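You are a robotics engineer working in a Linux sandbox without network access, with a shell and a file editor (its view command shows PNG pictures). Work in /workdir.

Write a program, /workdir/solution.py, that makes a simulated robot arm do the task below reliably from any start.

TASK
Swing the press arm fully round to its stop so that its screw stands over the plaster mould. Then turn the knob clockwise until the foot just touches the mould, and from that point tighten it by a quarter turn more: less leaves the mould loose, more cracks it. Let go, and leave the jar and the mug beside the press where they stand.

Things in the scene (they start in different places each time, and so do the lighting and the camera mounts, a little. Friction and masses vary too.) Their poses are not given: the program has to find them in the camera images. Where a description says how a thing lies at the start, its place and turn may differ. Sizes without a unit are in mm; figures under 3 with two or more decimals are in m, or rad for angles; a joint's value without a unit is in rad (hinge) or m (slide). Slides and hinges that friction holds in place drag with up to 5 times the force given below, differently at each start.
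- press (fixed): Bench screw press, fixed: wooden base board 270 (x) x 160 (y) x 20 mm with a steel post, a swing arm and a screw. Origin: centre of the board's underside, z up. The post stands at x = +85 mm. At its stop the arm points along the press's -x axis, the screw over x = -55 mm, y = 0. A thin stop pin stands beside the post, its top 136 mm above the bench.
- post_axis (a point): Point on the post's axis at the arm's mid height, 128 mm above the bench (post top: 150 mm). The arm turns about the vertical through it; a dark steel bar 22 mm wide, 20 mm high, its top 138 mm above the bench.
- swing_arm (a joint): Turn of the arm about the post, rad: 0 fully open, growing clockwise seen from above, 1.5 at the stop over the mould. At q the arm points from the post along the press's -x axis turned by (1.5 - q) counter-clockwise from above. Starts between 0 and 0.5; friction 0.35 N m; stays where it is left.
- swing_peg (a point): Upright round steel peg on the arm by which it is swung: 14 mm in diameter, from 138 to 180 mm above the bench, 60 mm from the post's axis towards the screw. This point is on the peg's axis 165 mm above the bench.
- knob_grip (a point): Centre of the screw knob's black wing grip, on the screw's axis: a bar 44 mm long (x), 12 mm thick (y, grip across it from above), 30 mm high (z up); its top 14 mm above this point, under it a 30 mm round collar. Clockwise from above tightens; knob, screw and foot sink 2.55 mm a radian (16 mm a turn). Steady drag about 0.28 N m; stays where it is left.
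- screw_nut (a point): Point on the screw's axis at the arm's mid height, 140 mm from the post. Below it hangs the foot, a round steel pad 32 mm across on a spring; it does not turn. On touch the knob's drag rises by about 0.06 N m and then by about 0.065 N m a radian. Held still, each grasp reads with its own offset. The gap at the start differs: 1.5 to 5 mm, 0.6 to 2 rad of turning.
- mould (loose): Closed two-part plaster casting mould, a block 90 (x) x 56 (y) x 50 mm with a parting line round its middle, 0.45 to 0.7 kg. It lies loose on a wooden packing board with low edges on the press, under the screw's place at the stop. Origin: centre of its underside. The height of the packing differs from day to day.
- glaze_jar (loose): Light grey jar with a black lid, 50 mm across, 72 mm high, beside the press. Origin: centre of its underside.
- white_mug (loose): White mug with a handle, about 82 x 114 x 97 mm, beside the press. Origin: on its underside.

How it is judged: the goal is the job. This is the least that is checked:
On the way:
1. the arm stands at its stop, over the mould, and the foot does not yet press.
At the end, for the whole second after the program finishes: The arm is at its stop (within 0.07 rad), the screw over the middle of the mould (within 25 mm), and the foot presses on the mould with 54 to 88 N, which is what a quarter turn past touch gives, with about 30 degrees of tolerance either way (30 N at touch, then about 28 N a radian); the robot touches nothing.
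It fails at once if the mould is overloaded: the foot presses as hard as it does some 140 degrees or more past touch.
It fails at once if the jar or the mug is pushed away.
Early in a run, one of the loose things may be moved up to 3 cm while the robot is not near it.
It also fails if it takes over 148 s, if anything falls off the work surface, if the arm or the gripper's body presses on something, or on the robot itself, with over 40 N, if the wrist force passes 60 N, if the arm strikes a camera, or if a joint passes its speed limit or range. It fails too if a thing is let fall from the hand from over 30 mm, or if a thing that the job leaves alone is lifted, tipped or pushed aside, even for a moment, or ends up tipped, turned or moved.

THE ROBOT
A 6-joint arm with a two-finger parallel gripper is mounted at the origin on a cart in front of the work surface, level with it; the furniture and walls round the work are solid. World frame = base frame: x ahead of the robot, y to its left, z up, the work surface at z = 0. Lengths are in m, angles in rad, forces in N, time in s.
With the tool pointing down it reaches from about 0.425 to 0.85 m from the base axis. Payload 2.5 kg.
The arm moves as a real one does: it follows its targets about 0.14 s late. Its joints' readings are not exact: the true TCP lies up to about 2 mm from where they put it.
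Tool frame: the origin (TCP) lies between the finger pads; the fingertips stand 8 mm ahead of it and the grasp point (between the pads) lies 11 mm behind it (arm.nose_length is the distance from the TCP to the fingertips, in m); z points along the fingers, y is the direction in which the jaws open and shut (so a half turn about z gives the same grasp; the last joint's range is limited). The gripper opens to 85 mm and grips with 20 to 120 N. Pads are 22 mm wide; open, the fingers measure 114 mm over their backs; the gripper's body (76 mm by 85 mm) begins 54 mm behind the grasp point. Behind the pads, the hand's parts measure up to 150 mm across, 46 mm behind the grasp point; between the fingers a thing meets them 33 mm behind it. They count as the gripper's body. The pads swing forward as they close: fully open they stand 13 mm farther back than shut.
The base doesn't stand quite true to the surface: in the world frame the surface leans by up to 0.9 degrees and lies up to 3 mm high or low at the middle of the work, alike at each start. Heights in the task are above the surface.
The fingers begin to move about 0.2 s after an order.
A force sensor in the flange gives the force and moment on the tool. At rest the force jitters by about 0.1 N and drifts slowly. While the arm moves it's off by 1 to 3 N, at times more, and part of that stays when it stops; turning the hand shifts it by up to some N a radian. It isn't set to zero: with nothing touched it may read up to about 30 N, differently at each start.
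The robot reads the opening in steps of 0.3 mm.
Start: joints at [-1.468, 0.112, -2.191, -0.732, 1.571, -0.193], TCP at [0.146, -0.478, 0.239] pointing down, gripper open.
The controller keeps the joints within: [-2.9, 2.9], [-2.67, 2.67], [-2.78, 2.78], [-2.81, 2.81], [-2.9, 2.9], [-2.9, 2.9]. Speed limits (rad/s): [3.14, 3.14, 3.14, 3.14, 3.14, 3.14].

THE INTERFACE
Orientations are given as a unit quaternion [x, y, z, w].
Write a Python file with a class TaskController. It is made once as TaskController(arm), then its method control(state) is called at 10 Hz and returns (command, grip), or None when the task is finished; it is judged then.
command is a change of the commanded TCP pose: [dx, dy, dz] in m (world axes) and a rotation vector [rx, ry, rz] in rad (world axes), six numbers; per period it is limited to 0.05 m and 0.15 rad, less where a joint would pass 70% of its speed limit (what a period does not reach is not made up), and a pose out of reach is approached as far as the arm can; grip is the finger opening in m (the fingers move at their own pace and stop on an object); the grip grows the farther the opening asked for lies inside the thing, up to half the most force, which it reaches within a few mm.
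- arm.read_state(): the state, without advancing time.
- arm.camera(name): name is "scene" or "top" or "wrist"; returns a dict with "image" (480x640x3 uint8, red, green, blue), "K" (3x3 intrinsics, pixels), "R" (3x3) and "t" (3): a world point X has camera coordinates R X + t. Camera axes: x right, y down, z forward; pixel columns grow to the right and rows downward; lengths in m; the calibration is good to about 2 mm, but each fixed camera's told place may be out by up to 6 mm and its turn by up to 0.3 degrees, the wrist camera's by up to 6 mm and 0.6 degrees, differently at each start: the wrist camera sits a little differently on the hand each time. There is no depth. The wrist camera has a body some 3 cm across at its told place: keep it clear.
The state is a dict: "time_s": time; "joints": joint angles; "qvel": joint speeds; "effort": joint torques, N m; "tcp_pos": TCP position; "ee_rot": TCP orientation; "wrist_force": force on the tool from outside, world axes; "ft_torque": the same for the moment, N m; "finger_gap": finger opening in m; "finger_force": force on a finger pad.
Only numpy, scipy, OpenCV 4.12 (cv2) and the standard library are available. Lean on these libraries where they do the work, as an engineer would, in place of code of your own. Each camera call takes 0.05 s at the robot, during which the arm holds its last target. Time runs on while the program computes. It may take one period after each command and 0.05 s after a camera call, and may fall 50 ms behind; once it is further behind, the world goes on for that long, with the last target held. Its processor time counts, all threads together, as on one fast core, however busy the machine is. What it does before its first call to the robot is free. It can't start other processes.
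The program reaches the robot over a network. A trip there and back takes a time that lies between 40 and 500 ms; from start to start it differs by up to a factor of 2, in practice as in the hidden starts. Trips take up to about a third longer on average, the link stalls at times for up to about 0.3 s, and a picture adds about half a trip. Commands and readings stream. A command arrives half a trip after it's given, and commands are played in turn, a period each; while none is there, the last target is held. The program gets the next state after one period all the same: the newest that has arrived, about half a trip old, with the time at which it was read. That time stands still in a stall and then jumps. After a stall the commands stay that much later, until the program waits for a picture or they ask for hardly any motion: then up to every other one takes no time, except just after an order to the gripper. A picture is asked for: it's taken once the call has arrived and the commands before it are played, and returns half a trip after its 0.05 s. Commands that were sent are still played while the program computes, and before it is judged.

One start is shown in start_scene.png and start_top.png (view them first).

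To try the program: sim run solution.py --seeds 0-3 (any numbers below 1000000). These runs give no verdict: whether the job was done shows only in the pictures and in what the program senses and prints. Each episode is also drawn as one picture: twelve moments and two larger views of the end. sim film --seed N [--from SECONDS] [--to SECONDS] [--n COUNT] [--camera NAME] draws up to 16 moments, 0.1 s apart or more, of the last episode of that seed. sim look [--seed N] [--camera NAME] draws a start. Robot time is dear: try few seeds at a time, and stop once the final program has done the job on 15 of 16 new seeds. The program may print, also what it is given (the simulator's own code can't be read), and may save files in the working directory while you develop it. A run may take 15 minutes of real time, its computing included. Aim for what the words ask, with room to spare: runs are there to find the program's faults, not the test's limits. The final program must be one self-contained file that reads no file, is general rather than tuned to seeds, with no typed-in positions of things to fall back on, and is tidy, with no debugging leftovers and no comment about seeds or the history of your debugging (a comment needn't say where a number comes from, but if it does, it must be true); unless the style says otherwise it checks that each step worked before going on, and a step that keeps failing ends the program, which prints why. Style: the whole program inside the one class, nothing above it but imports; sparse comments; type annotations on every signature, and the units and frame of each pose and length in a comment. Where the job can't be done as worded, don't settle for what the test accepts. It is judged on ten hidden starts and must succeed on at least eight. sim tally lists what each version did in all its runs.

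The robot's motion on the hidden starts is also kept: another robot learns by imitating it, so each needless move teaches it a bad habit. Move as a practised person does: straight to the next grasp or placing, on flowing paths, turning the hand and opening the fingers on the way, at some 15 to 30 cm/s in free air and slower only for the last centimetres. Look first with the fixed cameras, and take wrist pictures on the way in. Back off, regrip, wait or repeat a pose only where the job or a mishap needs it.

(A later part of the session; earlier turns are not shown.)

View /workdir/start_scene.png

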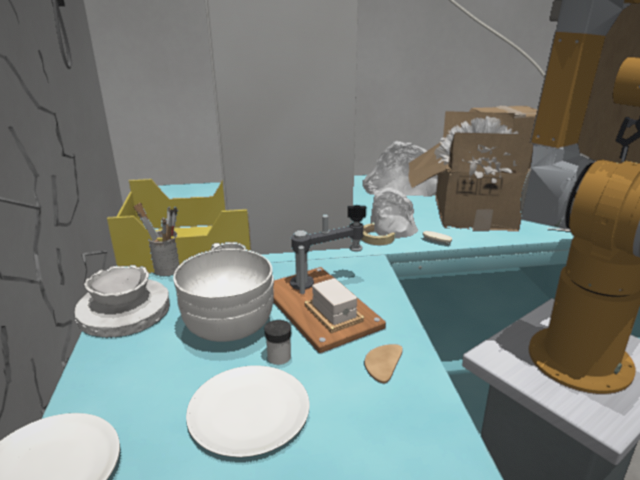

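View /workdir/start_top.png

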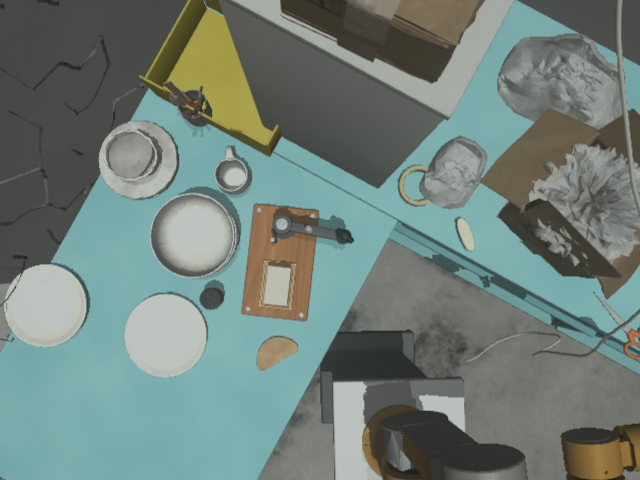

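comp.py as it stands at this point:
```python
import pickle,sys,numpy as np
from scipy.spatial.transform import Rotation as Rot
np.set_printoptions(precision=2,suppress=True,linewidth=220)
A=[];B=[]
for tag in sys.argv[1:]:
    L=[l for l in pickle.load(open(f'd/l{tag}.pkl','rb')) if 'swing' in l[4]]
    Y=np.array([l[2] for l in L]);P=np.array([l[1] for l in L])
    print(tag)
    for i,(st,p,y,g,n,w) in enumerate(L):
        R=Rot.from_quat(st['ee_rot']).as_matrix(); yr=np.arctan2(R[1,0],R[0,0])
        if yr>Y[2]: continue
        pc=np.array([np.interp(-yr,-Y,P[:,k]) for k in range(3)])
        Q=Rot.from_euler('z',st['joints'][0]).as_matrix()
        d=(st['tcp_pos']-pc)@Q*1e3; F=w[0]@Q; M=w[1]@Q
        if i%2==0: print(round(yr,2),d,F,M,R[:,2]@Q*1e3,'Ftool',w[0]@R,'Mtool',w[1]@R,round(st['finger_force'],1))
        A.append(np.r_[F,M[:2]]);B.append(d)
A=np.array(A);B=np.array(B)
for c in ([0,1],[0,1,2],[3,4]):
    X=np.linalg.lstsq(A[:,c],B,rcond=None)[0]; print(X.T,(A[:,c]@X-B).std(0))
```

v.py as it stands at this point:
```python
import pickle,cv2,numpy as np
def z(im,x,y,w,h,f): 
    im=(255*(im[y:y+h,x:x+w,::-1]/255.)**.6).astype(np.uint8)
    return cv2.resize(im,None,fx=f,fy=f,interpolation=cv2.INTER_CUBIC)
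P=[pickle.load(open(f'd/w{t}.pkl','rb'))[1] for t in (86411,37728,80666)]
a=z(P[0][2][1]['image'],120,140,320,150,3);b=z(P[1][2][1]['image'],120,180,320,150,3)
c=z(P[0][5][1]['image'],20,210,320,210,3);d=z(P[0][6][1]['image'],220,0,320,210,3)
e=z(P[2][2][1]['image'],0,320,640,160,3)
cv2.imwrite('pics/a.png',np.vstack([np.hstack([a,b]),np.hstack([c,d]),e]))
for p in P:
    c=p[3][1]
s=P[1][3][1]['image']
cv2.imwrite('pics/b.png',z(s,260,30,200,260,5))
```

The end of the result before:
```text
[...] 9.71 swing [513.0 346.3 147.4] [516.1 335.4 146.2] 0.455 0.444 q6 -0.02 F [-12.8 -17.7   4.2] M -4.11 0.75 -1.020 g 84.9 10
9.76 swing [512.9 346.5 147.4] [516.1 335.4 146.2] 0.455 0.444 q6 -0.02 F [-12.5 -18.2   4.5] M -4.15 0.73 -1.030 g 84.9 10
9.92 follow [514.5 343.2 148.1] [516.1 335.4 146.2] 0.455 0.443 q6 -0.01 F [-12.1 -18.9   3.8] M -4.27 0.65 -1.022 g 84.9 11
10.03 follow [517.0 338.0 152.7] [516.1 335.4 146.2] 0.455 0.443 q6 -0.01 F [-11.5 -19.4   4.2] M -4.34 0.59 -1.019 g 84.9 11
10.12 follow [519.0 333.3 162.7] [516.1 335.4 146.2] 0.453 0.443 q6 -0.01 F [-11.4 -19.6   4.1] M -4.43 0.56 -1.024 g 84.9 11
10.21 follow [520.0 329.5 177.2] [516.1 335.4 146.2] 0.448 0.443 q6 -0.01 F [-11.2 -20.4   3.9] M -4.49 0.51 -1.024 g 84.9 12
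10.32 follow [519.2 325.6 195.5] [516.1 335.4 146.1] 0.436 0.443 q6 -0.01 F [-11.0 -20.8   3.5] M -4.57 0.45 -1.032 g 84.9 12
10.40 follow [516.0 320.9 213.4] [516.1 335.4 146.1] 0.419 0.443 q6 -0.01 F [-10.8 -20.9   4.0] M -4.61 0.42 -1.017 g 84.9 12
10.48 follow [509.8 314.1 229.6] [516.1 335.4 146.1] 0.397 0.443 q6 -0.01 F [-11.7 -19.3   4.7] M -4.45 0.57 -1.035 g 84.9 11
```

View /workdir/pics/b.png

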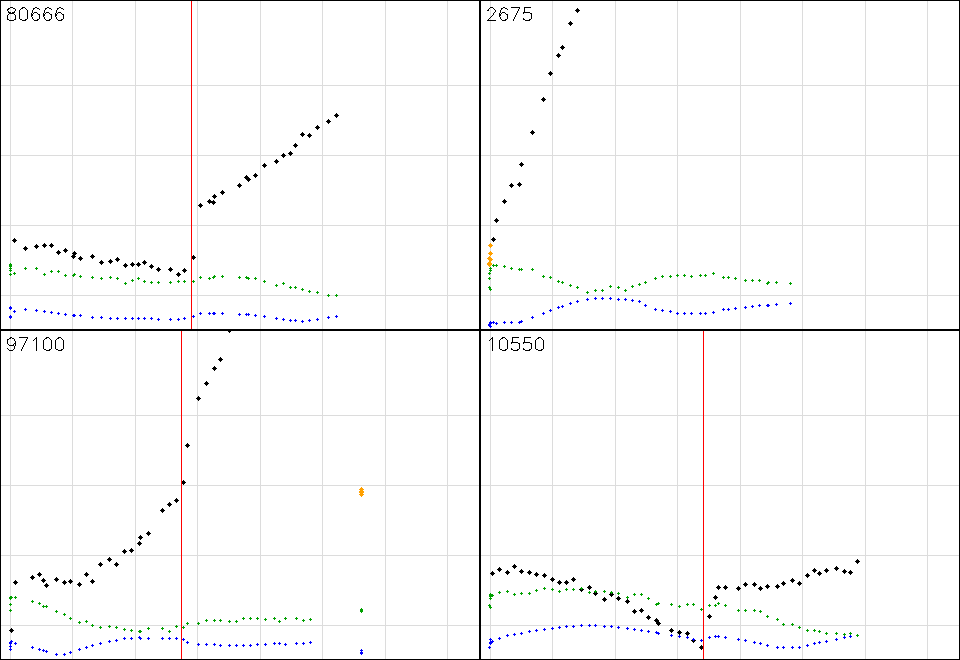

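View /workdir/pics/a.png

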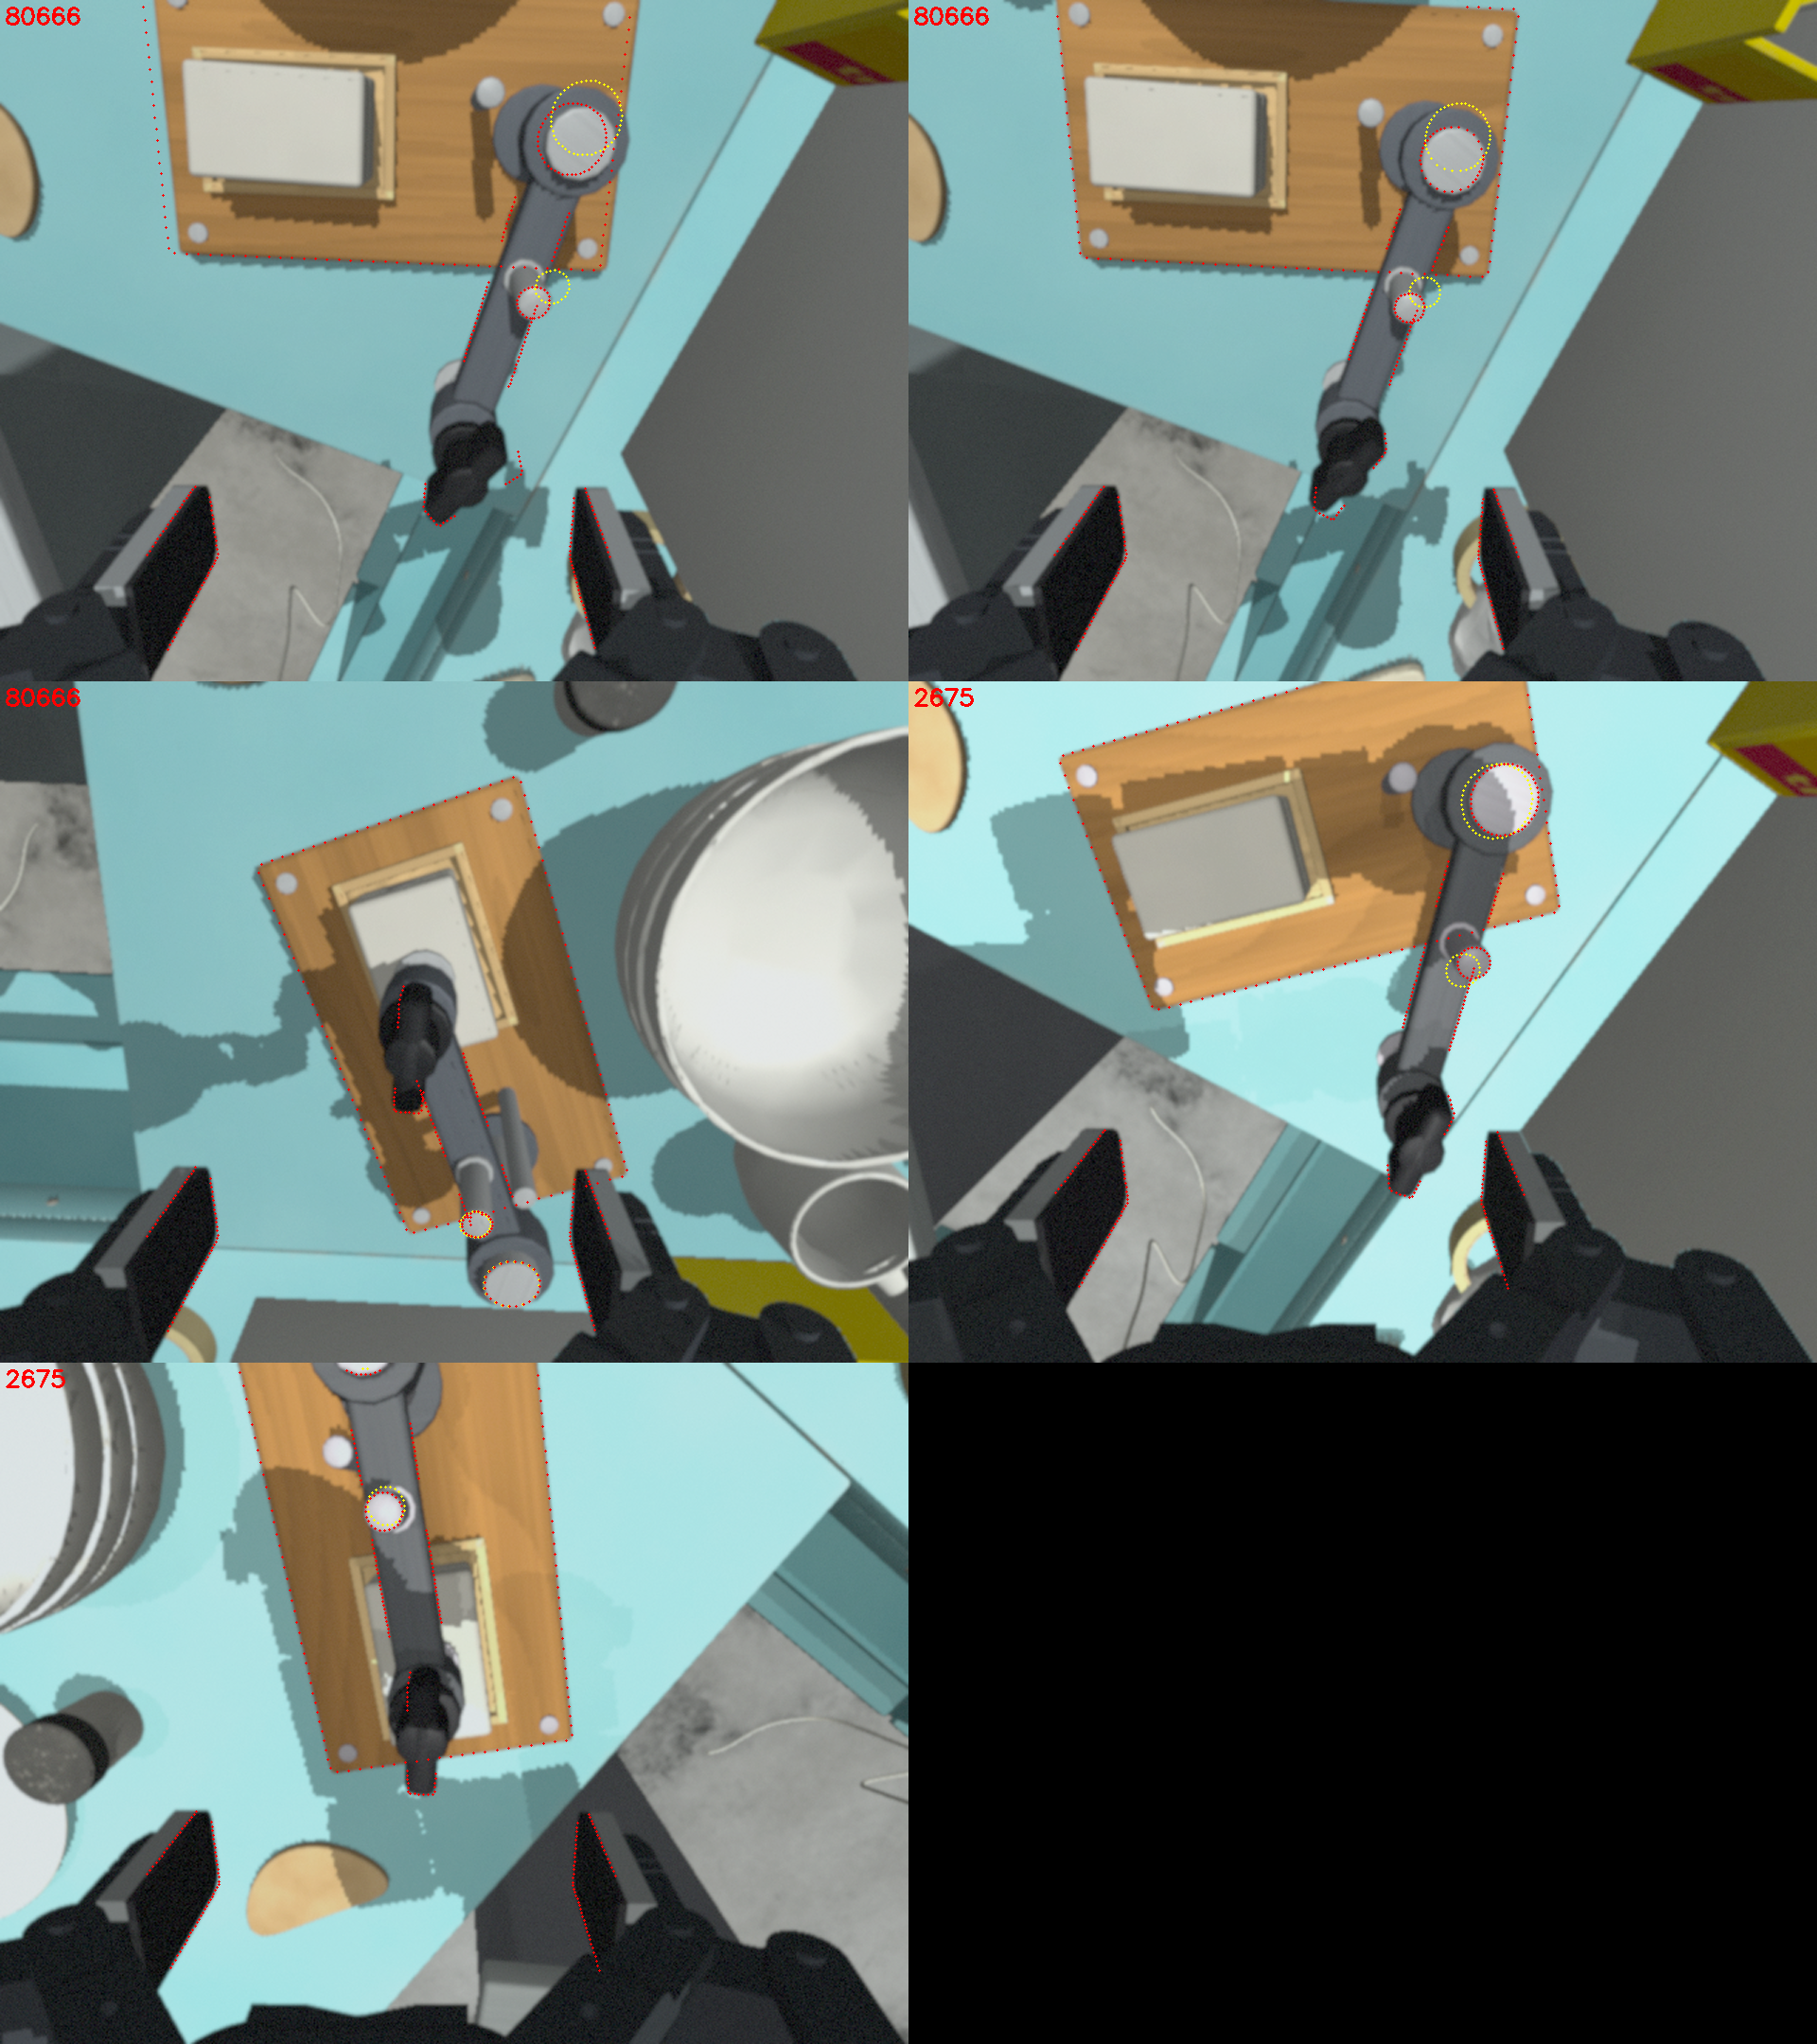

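```bash
cd /workdir; cat > plot2.py <<'E'
import pickle,sys,numpy as np,cv2
ims=[]
for tag in sys.argv[1:]:
    L=pickle.load(open(f'd/l{tag}.pkl','rb'))
    im=np.full((620,640,3),255,np.uint8)
    for v in np.arange(-1,1.6,.1): cv2.line(im,(0,int(420-v*300)),(640,int(420-v*300)),(225,225,225))
    for v in np.arange(-3,3.1,.5): cv2.line(im,(int(320+v*105),0),(int(320+v*105),620),(225,225,225))
    m0=L[0][0]['ft_torque'][2]
    for st,p,y,g,n,w in L:
        x=int(320+st['joints'][5]*105); t='tighten' in n and 'regrip' not in n
        if n and n[-1]=='swing': continue
        cv2.circle(im,(x,int(420-(st['ft_torque'][2]-m0)*300)),2,(0,0,0) if t else ((255,150,0) if st['qvel'][5]>0 else (0,170,0)),-1)
        cv2.circle(im,(x,int(420-st['effort'][5]*300)),2 if t else 1,(0,0,255) if t else (200,0,200),-1)
    cv2.putText(im,tag,(5,20),0,.6,(0,0,0)); cv2.rectangle(im,(0,0),(639,619),(0,0,0)); ims.append(im)
while len(ims)%3: ims.append(ims[0]*0)
cv2.imwrite('pics/b.png',np.vstack([np.hstack(ims[i:i+3]) for i in range(0,len(ims),3)]))
E
python3 plot2.py 2675 97100 10550 80666 55246 8894; python3 - <<'E'
import pickle,numpy as np
np.set_printoptions(precision=3,suppress=True,linewidth=200)
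for st,p,y,g,n,w in pickle.load(open('d/l2675.pkl','rb'))[-75:]: print(round(st['time_s'],2),n[-2:],round(st['joints'][5],3),round(st['qvel'][5],3),st['effort'],st['ft_torque'],round(st['finger_force'],2))
E
```

View /workdir/pics/b.png

```text
14.55 ['curve', 'follow'] -2.843 -0.213 [  2.798 -15.668  17.505  -7.232   0.266  -0.129] [-0.65  -0.34  -0.073] 0.0
14.64 ['curve', 'follow'] -2.854 -0.066 [ 2.181 -9.555 17.122 -7.757  0.243 -0.235] [-0.632 -0.327 -0.079] 0.0
14.75 ['curve', 'follow'] -2.858 -0.015 [  2.316 -10.497  16.762  -7.893   0.24   -0.345] [-0.669 -0.325 -0.087] 0.0
14.85 ['curve', 'follow'] -2.859 -0.003 [  2.295 -11.042  16.68   -8.085   0.227  -0.334] [-0.657 -0.323 -0.086] 0.0
14.95 ['curve', 'follow'] -2.859 -0.0 [  2.497 -10.747  16.472  -8.385   0.255  -0.352] [-0.669 -0.316 -0.093] 0.0
15.01 ['take_knob', 'pinch'] -2.859 -0.0 [  2.236 -10.677  15.687  -7.976   0.23   -0.318] [-0.66  -0.324 -0.094] 0.0
15.08 ['take_knob', 'pinch'] -2.859 -0.0 [  2.412 -13.742  16.004  -7.914   0.224  -0.406] [-0.643 -0.322 -0.074] 0.0
15.24 ['take_knob', 'pinch'] -2.859 -0.0 [  2.37  -22.207  16.269  -7.115   0.164  -0.417] [-0.664 -0.324 -0.083] 0.0
15.26 ['take_knob', 'pinch'] -2.859 0.0 [  2.356 -22.428  16.158  -7.128   0.229  -0.353] [-0.641 -0.331 -0.068] 0.0
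15.45 ['take_knob', 'pinch'] -2.859 -0.0 [  2.549 -25.774  14.852  -6.839   0.292  -0.397] [-0.663 -0.329 -0.079] 0.0
15.53 ['take_knob', 'pinch'] -2.859 -0.0 [  3.004 -26.277  14.623  -6.664   0.205  -0.353] [-0.664 -0.335 -0.093] 0.0
15.63 ['take_knob', 'pinch'] -2.86 -0.005 [  2.591 -23.09   14.067  -7.053   0.11   -0.338] [-0.659 -0.318 -0.084] 0.0
15.75 ['take_knob', 'pinch'] -2.86 -0.0 [  2.398 -20.786  13.51   -7.066   0.137  -0.363] [-0.666 -0.316 -0.09 ] 0.0
15.84 ['job', 'tighten'] -2.861 -0.01 [  1.543 -20.104  13.187  -6.979  -0.033  -0.019] [-0.523 -0.204  0.165] 63.13
15.95 ['job', 'tighten'] -2.861 0.0 [  1.598 -18.786  12.845  -6.85   -0.192   0.225] [-0.456 -0.343  0.159] 63.2
16.04 ['job', 'tighten'] -2.861 -0.001 [  1.317 -19.549  12.916  -6.75   -0.386   0.374] [-0.51  -0.187  0.158] 63.39
16.14 ['job', 'tighten'] -2.861 0.001 [  0.72  -18.941  12.585  -6.544  -0.567   0.627] [-0.519 -0.11   0.166] 63.54
16.25 ['job', 'tighten'] -2.861 0.001 [  0.34  -18.635  12.309  -6.353  -0.598   0.678] [-0.491 -0.069  0.185] 63.65
16.31 ['job', 'tighten'] -2.86 0.02 [  0.038 -18.307  12.189  -6.151  -0.61    0.772] [-0.475 -0.035  0.173] 63.72
16.45 ['job', 'tighten'] -2.835 0.362 [ -0.091 -17.961  11.828  -6.466  -0.67    0.974] [-0.441 -0.08   0.193] 63.83
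16.52 ['job', 'tighten'] -2.806 0.495 [ -0.11  -18.128  12.071  -6.062  -0.643   0.808] [-0.455 -0.057  0.221] 63.89
16.63 ['job', 'tighten'] -2.742 0.578 [ -0.055 -18.272  11.933  -6.085  -0.679   0.693] [-0.415 -0.064  0.247] 63.99
16.73 ['job', 'tighten'] -2.688 0.593 [ -0.052 -18.363  11.945  -6.156  -0.632   0.712] [-0.385 -0.106  0.271] 63.93
16.82 ['job', 'tighten'] -2.628 0.597 [ -0.029 -18.452  11.92   -6.13   -0.658   0.709] [-0.372 -0.157  0.272] 63.87
16.86 ['job', 'tighten'] -2.608 0.598 [  0.088 -18.523  11.847  -6.159  -0.642   0.685] [-0.333 -0.207  0.301] 63.84
17.01 ['job', 'tighten'] -2.519 0.599 [  0.129 -18.871  11.882  -6.157  -0.655   0.666] [-0.253 -0.35   0.347] 63.74
17.15 ['job', 'tighten'] -2.433 0.599 [  0.288 -19.226  11.744  -6.19   -0.698   0.747] [-0.187 -0.497  0.393] 63.64
17.25 ['job', 'tighten'] -2.373 0.599 [  0.291 -19.406  11.767  -6.167  -0.655   0.7  ] [-0.107 -0.596  0.431] 63.56
17.35 ['job', 'tighten'] -2.313 0.599 [  0.412 -19.614  11.644  -6.188  -0.629   0.74 ] [-0.08  -0.682  0.457] 63.49
17.41 ['job', 'tighten'] -2.278 0.599 [  0.36  -19.674  11.605  -6.19   -0.606   0.724] [-0.063 -0.734  0.469] 63.46
17.51 ['job', 'tighten'] -2.218 0.599 [  0.54  -19.818  11.691  -6.16   -0.683   0.776] [-0.006 -0.813  0.504] 63.39
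17.61 ['job', 'tighten'] -2.158 0.599 [  0.687 -19.974  11.597  -6.303  -0.687   0.714] [ 0.035 -0.86   0.522] 63.33
17.74 ['job', 'tighten'] -2.078 0.599 [  0.832 -20.134  11.605  -6.244  -0.703   0.7  ] [ 0.03  -0.927  0.569] 63.29
17.85 ['job', 'tighten'] -2.013 0.599 [  0.896 -20.195  11.591  -6.267  -0.687   0.748] [ 0.059 -0.932  0.598] 63.27
17.94 ['job', 'tighten'] -1.958 0.599 [  0.975 -20.229  11.636  -6.273  -0.657   0.729] [ 0.058 -0.922  0.63 ] 63.24
18.05 ['job', 'tighten'] -1.893 0.599 [  1.04  -20.246  11.594  -6.284  -0.632   0.698] [ 0.04  -0.872  0.643] 63.2
18.15 ['job', 'tighten'] -1.833 0.598 [  1.126 -20.265  11.619  -6.267  -0.59    0.659] [ 0.036 -0.835  0.682] 63.19
18.25 ['job', 'tighten'] -1.773 0.599 [  1.283 -20.241  11.669  -6.303  -0.669   0.729] [ 0.037 -0.796  0.708] 63.22
18.33 ['job', 'tighten'] -1.723 0.598 [  1.292 -20.148  11.672  -6.339  -0.725   0.765] [ 0.028 -0.716  0.709] 63.27
18.43 ['job', 'tighten'] -1.663 0.599 [  1.422 -20.086  11.665  -6.245  -0.696   0.73 ] [ 0.017 -0.652  0.741] 63.32
18.51 ['job', 'tighten'] -1.618 0.594 [  1.454 -19.799  11.686  -6.267  -0.683   0.759] [-0.04  -0.459  0.789] 63.62
18.65 ['job', 'tighten'] -1.534 0.598 [  0.852 -19.426  11.749  -6.335  -0.666   0.858] [-0.141 -0.285  0.866] 64.12
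18.73 ['job', 'tighten'] -1.484 0.599 [  0.932 -19.482  11.717  -6.267  -0.697   0.795] [-0.157 -0.258  0.89 ] 64.18
18.84 ['job', 'tighten'] -1.419 0.599 [  0.871 -19.345  11.7    -6.339  -0.669   0.748] [-0.189 -0.173  0.909] 64.28
18.93 ['job', 'tighten'] -1.364 0.598 [  0.921 -19.302  11.784  -6.305  -0.683   0.852] [-0.226 -0.113  0.923] 64.34
19.02 ['job', 'tighten'] -1.309 0.599 [  0.975 -19.301  11.743  -6.34   -0.642   0.783] [-0.241 -0.076  0.958] 64.39
19.12 ['job', 'tighten'] -1.249 0.598 [  0.945 -19.264  11.752  -6.315  -0.623   0.835] [-0.242 -0.05   0.971] 64.43
19.24 ['job', 'tighten'] -1.179 0.598 [  0.917 -19.333  11.565  -6.331  -0.671   0.866] [-0.227 -0.037  0.97 ] 64.46
19.32 ['job', 'tighten'] -1.134 0.598 [  0.979 -19.359  11.623  -6.334  -0.657   0.86 ] [-0.243 -0.055  1.002] 64.48
19.42 ['job', 'tighten'] -1.074 0.598 [  0.955 -19.542  11.599  -6.387  -0.691   0.896] [-0.254 -0.052  1.015] 64.5
19.55 ['job', 'tighten'] -0.994 0.599 [  0.946 -19.562  11.81   -6.336  -0.619   0.868] [-0.211 -0.173  1.034] 64.53
19.62 ['job', 'tighten'] -0.954 0.598 [  0.927 -19.635  11.72   -6.301  -0.673   0.868] [-0.203 -0.191  1.032] 64.54
19.72 ['job', 'tighten'] -0.894 0.598 [  0.84  -19.734  11.759  -6.313  -0.652   0.846] [-0.199 -0.22   1.039] 64.57
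19.85 ['job', 'tighten'] -0.814 0.598 [  0.756 -19.864  11.731  -6.346  -0.646   0.947] [-0.194 -0.251  1.037] 64.61
19.93 ['job', 'tighten'] -0.764 0.598 [  0.698 -19.894  11.715  -6.331  -0.668   0.947] [-0.193 -0.28   1.048] 64.64
20.03 ['job', 'tighten'] -0.704 0.598 [  0.712 -20.012  11.693  -6.376  -0.647   0.896] [-0.195 -0.319  1.05 ] 64.67
20.14 ['job', 'tighten'] -0.639 0.598 [  0.543 -20.064  11.636  -6.382  -0.634   0.906] [-0.155 -0.353  1.026] 64.71
20.16 ['job', 'tighten'] -0.629 0.599 [  0.475 -20.012  11.649  -6.331  -0.632   0.931] [-0.168 -0.347  1.038] 64.71
20.26 ['job', 'tighten'] -0.569 0.598 [  0.49  -20.17   11.714  -6.34   -0.65    0.938] [-0.198 -0.357  1.039] 64.76
20.45 ['job', 'tighten'] -0.454 0.599 [  0.224 -20.17   11.64   -6.317  -0.685   0.96 ] [-0.212 -0.388  1.038] 64.86
20.54 ['let_go', 'release'] -0.4 0.548 [  0.13  -20.251  11.668  -6.395  -0.621   0.809] [-0.245 -0.388  1.031] 64.9
20.64 ['let_go', 'release'] -0.352 0.383 [ -0.041 -20.324  11.703  -6.41   -0.671   0.605] [-0.274 -0.345  1.028] 64.95
20.74 ['let_go', 'release'] -0.324 0.18 [ -0.43  -20.323  11.532  -6.375  -0.783   0.605] [-0.268 -0.331  1.015] 64.96
20.84 ['let_go', 'release'] -0.314 0.051 [ -1.108 -20.568  11.316  -6.309  -0.962   0.878] [-0.218 -0.385  1.008] 64.94
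20.95 ['let_go', 'release'] -0.311 0.012 [ -1.895 -20.938  11.226  -6.01   -0.987   0.742] [-0.132 -0.398  1.02 ] 64.94
21.01 ['curve', 'follow'] -0.31 0.006 [ -2.35  -21.207  11.651  -5.908  -0.948   0.893] [-0.079 -0.449  1.013] 64.95
21.15 ['curve', 'follow'] -0.31 0.002 [ -3.555 -21.695  11.431  -5.579  -1.136   0.928] [ 0.004 -0.472  1.009] 64.98
21.25 ['curve', 'follow'] -0.31 0.001 [ -4.347 -22.031  11.406  -5.331  -1.195   0.833] [ 0.064 -0.484  1.005] 64.99
21.35 ['curve', 'follow'] -0.307 -0.001 [ -2.206 -22.661  14.172  -5.361  -0.166   0.274] [-0.805 -0.069  0.5  ] 0.0
21.44 ['curve', 'follow'] -0.307 0.0 [ -2.877 -23.182  13.313  -5.273  -0.154   0.219] [-0.815 -0.099  0.498] 0.0
21.53 ['curve', 'follow'] -0.307 0.0 [ -3.002 -31.377  14.546  -3.833  -0.035   0.062] [-0.819 -0.1    0.501] 0.0
21.63 ['curve', 'follow'] -0.307 0.0 [ -2.667 -38.953  19.584  -3.511   0.363  -0.251] [-0.82  -0.08   0.507] 0.0
21.73 ['curve', 'follow'] -0.308 -0.008 [ -2.278 -37.889  19.009  -3.29    0.324  -0.214] [-0.844 -0.107  0.507] 0.0
21.77 ['curve', 'follow'] -0.308 -0.007 [ -2.204 -37.059  18.668  -3.177   0.312  -0.332] [-0.829 -0.096  0.505] 0.0
21.86 [] -0.308 -0.0 [ -2.05  -36.069  19.321  -3.198   0.322  -0.267] [-0.844 -0.118  0.51 ] 0.0
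```

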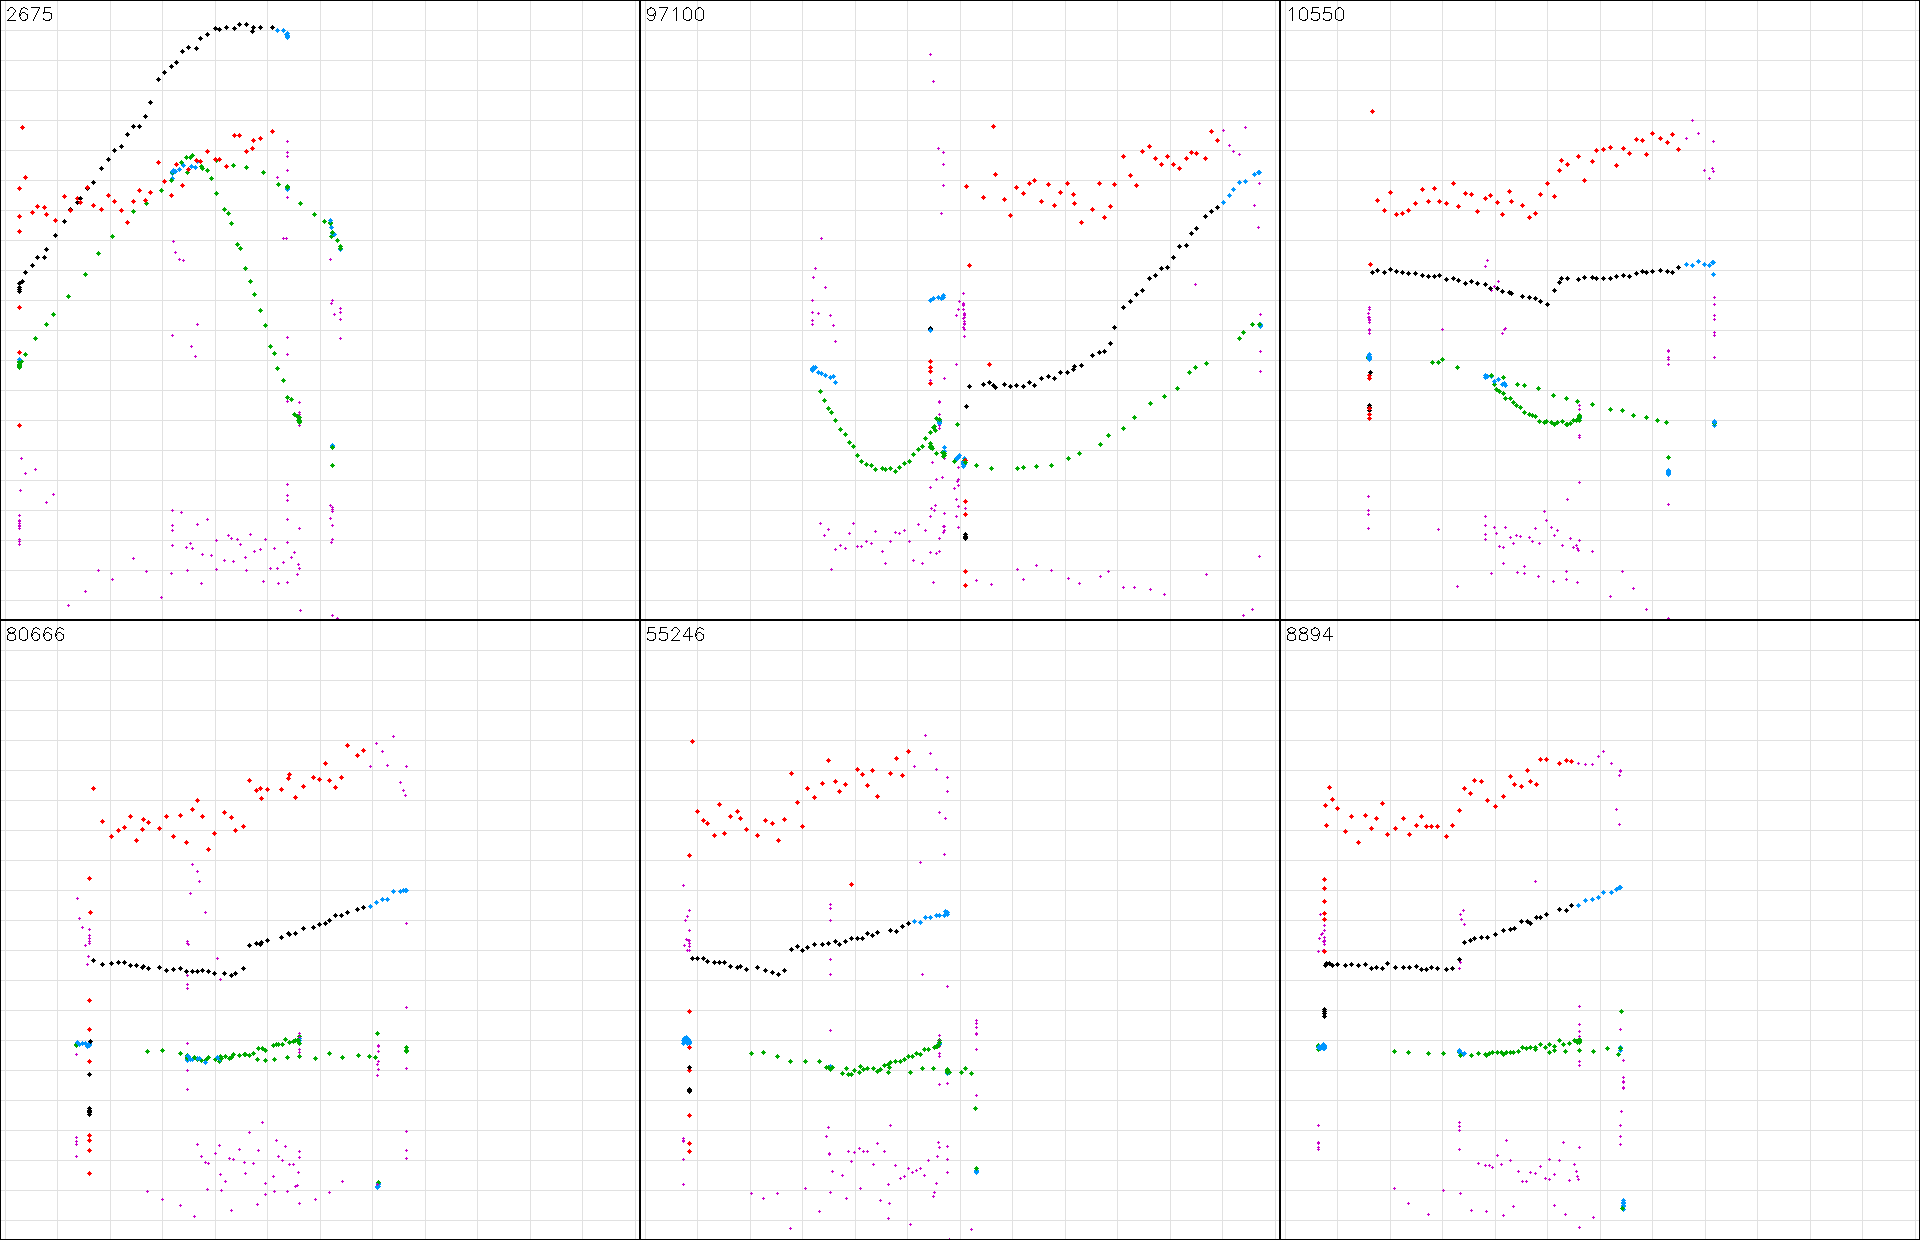

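```bash
cd /workdir; cat > bias.py <<'E'
import pickle,sys,numpy as np,cv2
from scipy.spatial.transform import Rotation as Rot
np.set_printoptions(precision=3,suppress=True,linewidth=200)
ims=[]
for tag in sys.argv[1:]:
    L=pickle.load(open(f'd/l{tag}.pkl','rb'))
    R=[Rot.from_quat(l[0]['ee_rot']).as_matrix() for l in L]
    yaw=np.unwrap([np.arctan2(r[1,0],r[0,0]) for r in R]); W=np.array([np.r_[l[0]['wrist_force']@r,l[0]['ft_torque']@r] for l,r in zip(L,R)])
    free=np.array([l[0]['finger_force']<.3 and 'tighten' not in l[4] for l in L]); trav=np.array(['travel' in l[4] for l in L]); tight=np.array(['tighten' in l[4] for l in L])
    im=np.full((400,640,3),255,np.uint8)
    for n,A in(('sin',np.c_[np.ones(len(L)),np.cos(yaw),np.sin(yaw)]),('sin2',np.c_[np.ones(len(L)),np.cos(yaw),np.sin(yaw),np.cos(2*yaw),np.sin(2*yaw)])):
        c=np.linalg.lstsq(A[free],W[free],rcond=None)[0]; print(tag,n,(W-A@c)[free].std(0),c[:,5])
        if n=='sin':
            e=-(W-A@c)[:,5]
            for y,v,f,t,l in zip(yaw,e,free,tight,L):
                if f or t: cv2.circle(im,(int(430-y*120),int(350-v*550)),2,(0,0,0) if t else ((0,150,0) if l[0]['qvel'][5]<0 else (255,100,0)),-1)
    cv2.putText(im,tag,(5,20),0,.6,(0,0,0)); cv2.rectangle(im,(0,0),(639,399),(0,0,0));ims.append(im)
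while len(ims)%3: ims.append(ims[0]*0)
cv2.imwrite('pics/b.png',np.vstack([np.hstack(ims[i:i+3]) for i in range(0,len(ims),3)]))
E
python3 bias.py 2675 97100 10550 80666 55246 8894
```

View /workdir/pics/b.png

```text
2675 sin [0.49  0.58  0.552 0.023 0.018 0.011] [-0.105 -0.18  -0.451]
2675 sin2 [0.486 0.572 0.541 0.021 0.018 0.011] [-0.104 -0.182 -0.453  0.001  0.005]
97100 sin [0.516 0.557 0.696 0.025 0.015 0.008] [ 0.161  0.279 -0.034]
97100 sin2 [0.508 0.54  0.689 0.024 0.015 0.008] [ 0.169  0.265 -0.037  0.005  0.003]
10550 sin [0.486 0.66  0.614 0.027 0.011 0.005] [-0.03   0.08  -0.075]
10550 sin2 [0.486 0.659 0.605 0.027 0.011 0.005] [-0.032  0.082 -0.073  0.    -0.002]
80666 sin [0.5   0.554 0.565 0.017 0.009 0.005] [-0.017  0.026  0.034]
80666 sin2 [0.499 0.552 0.56  0.016 0.009 0.005] [-0.017  0.026  0.034  0.     0.   ]
55246 sin [0.398 0.637 0.66  0.029 0.014 0.005] [-0.041  0.052  0.042]
55246 sin2 [0.396 0.627 0.644 0.029 0.014 0.005] [-0.041  0.051  0.041 -0.001  0.002]
8894 sin [0.503 0.525 0.52  0.015 0.009 0.005] [-0.009  0.006  0.021]
8894 sin2 [0.472 0.52  0.518 0.015 0.009 0.004] [-0.01   0.008  0.023  0.001 -0.002]
```

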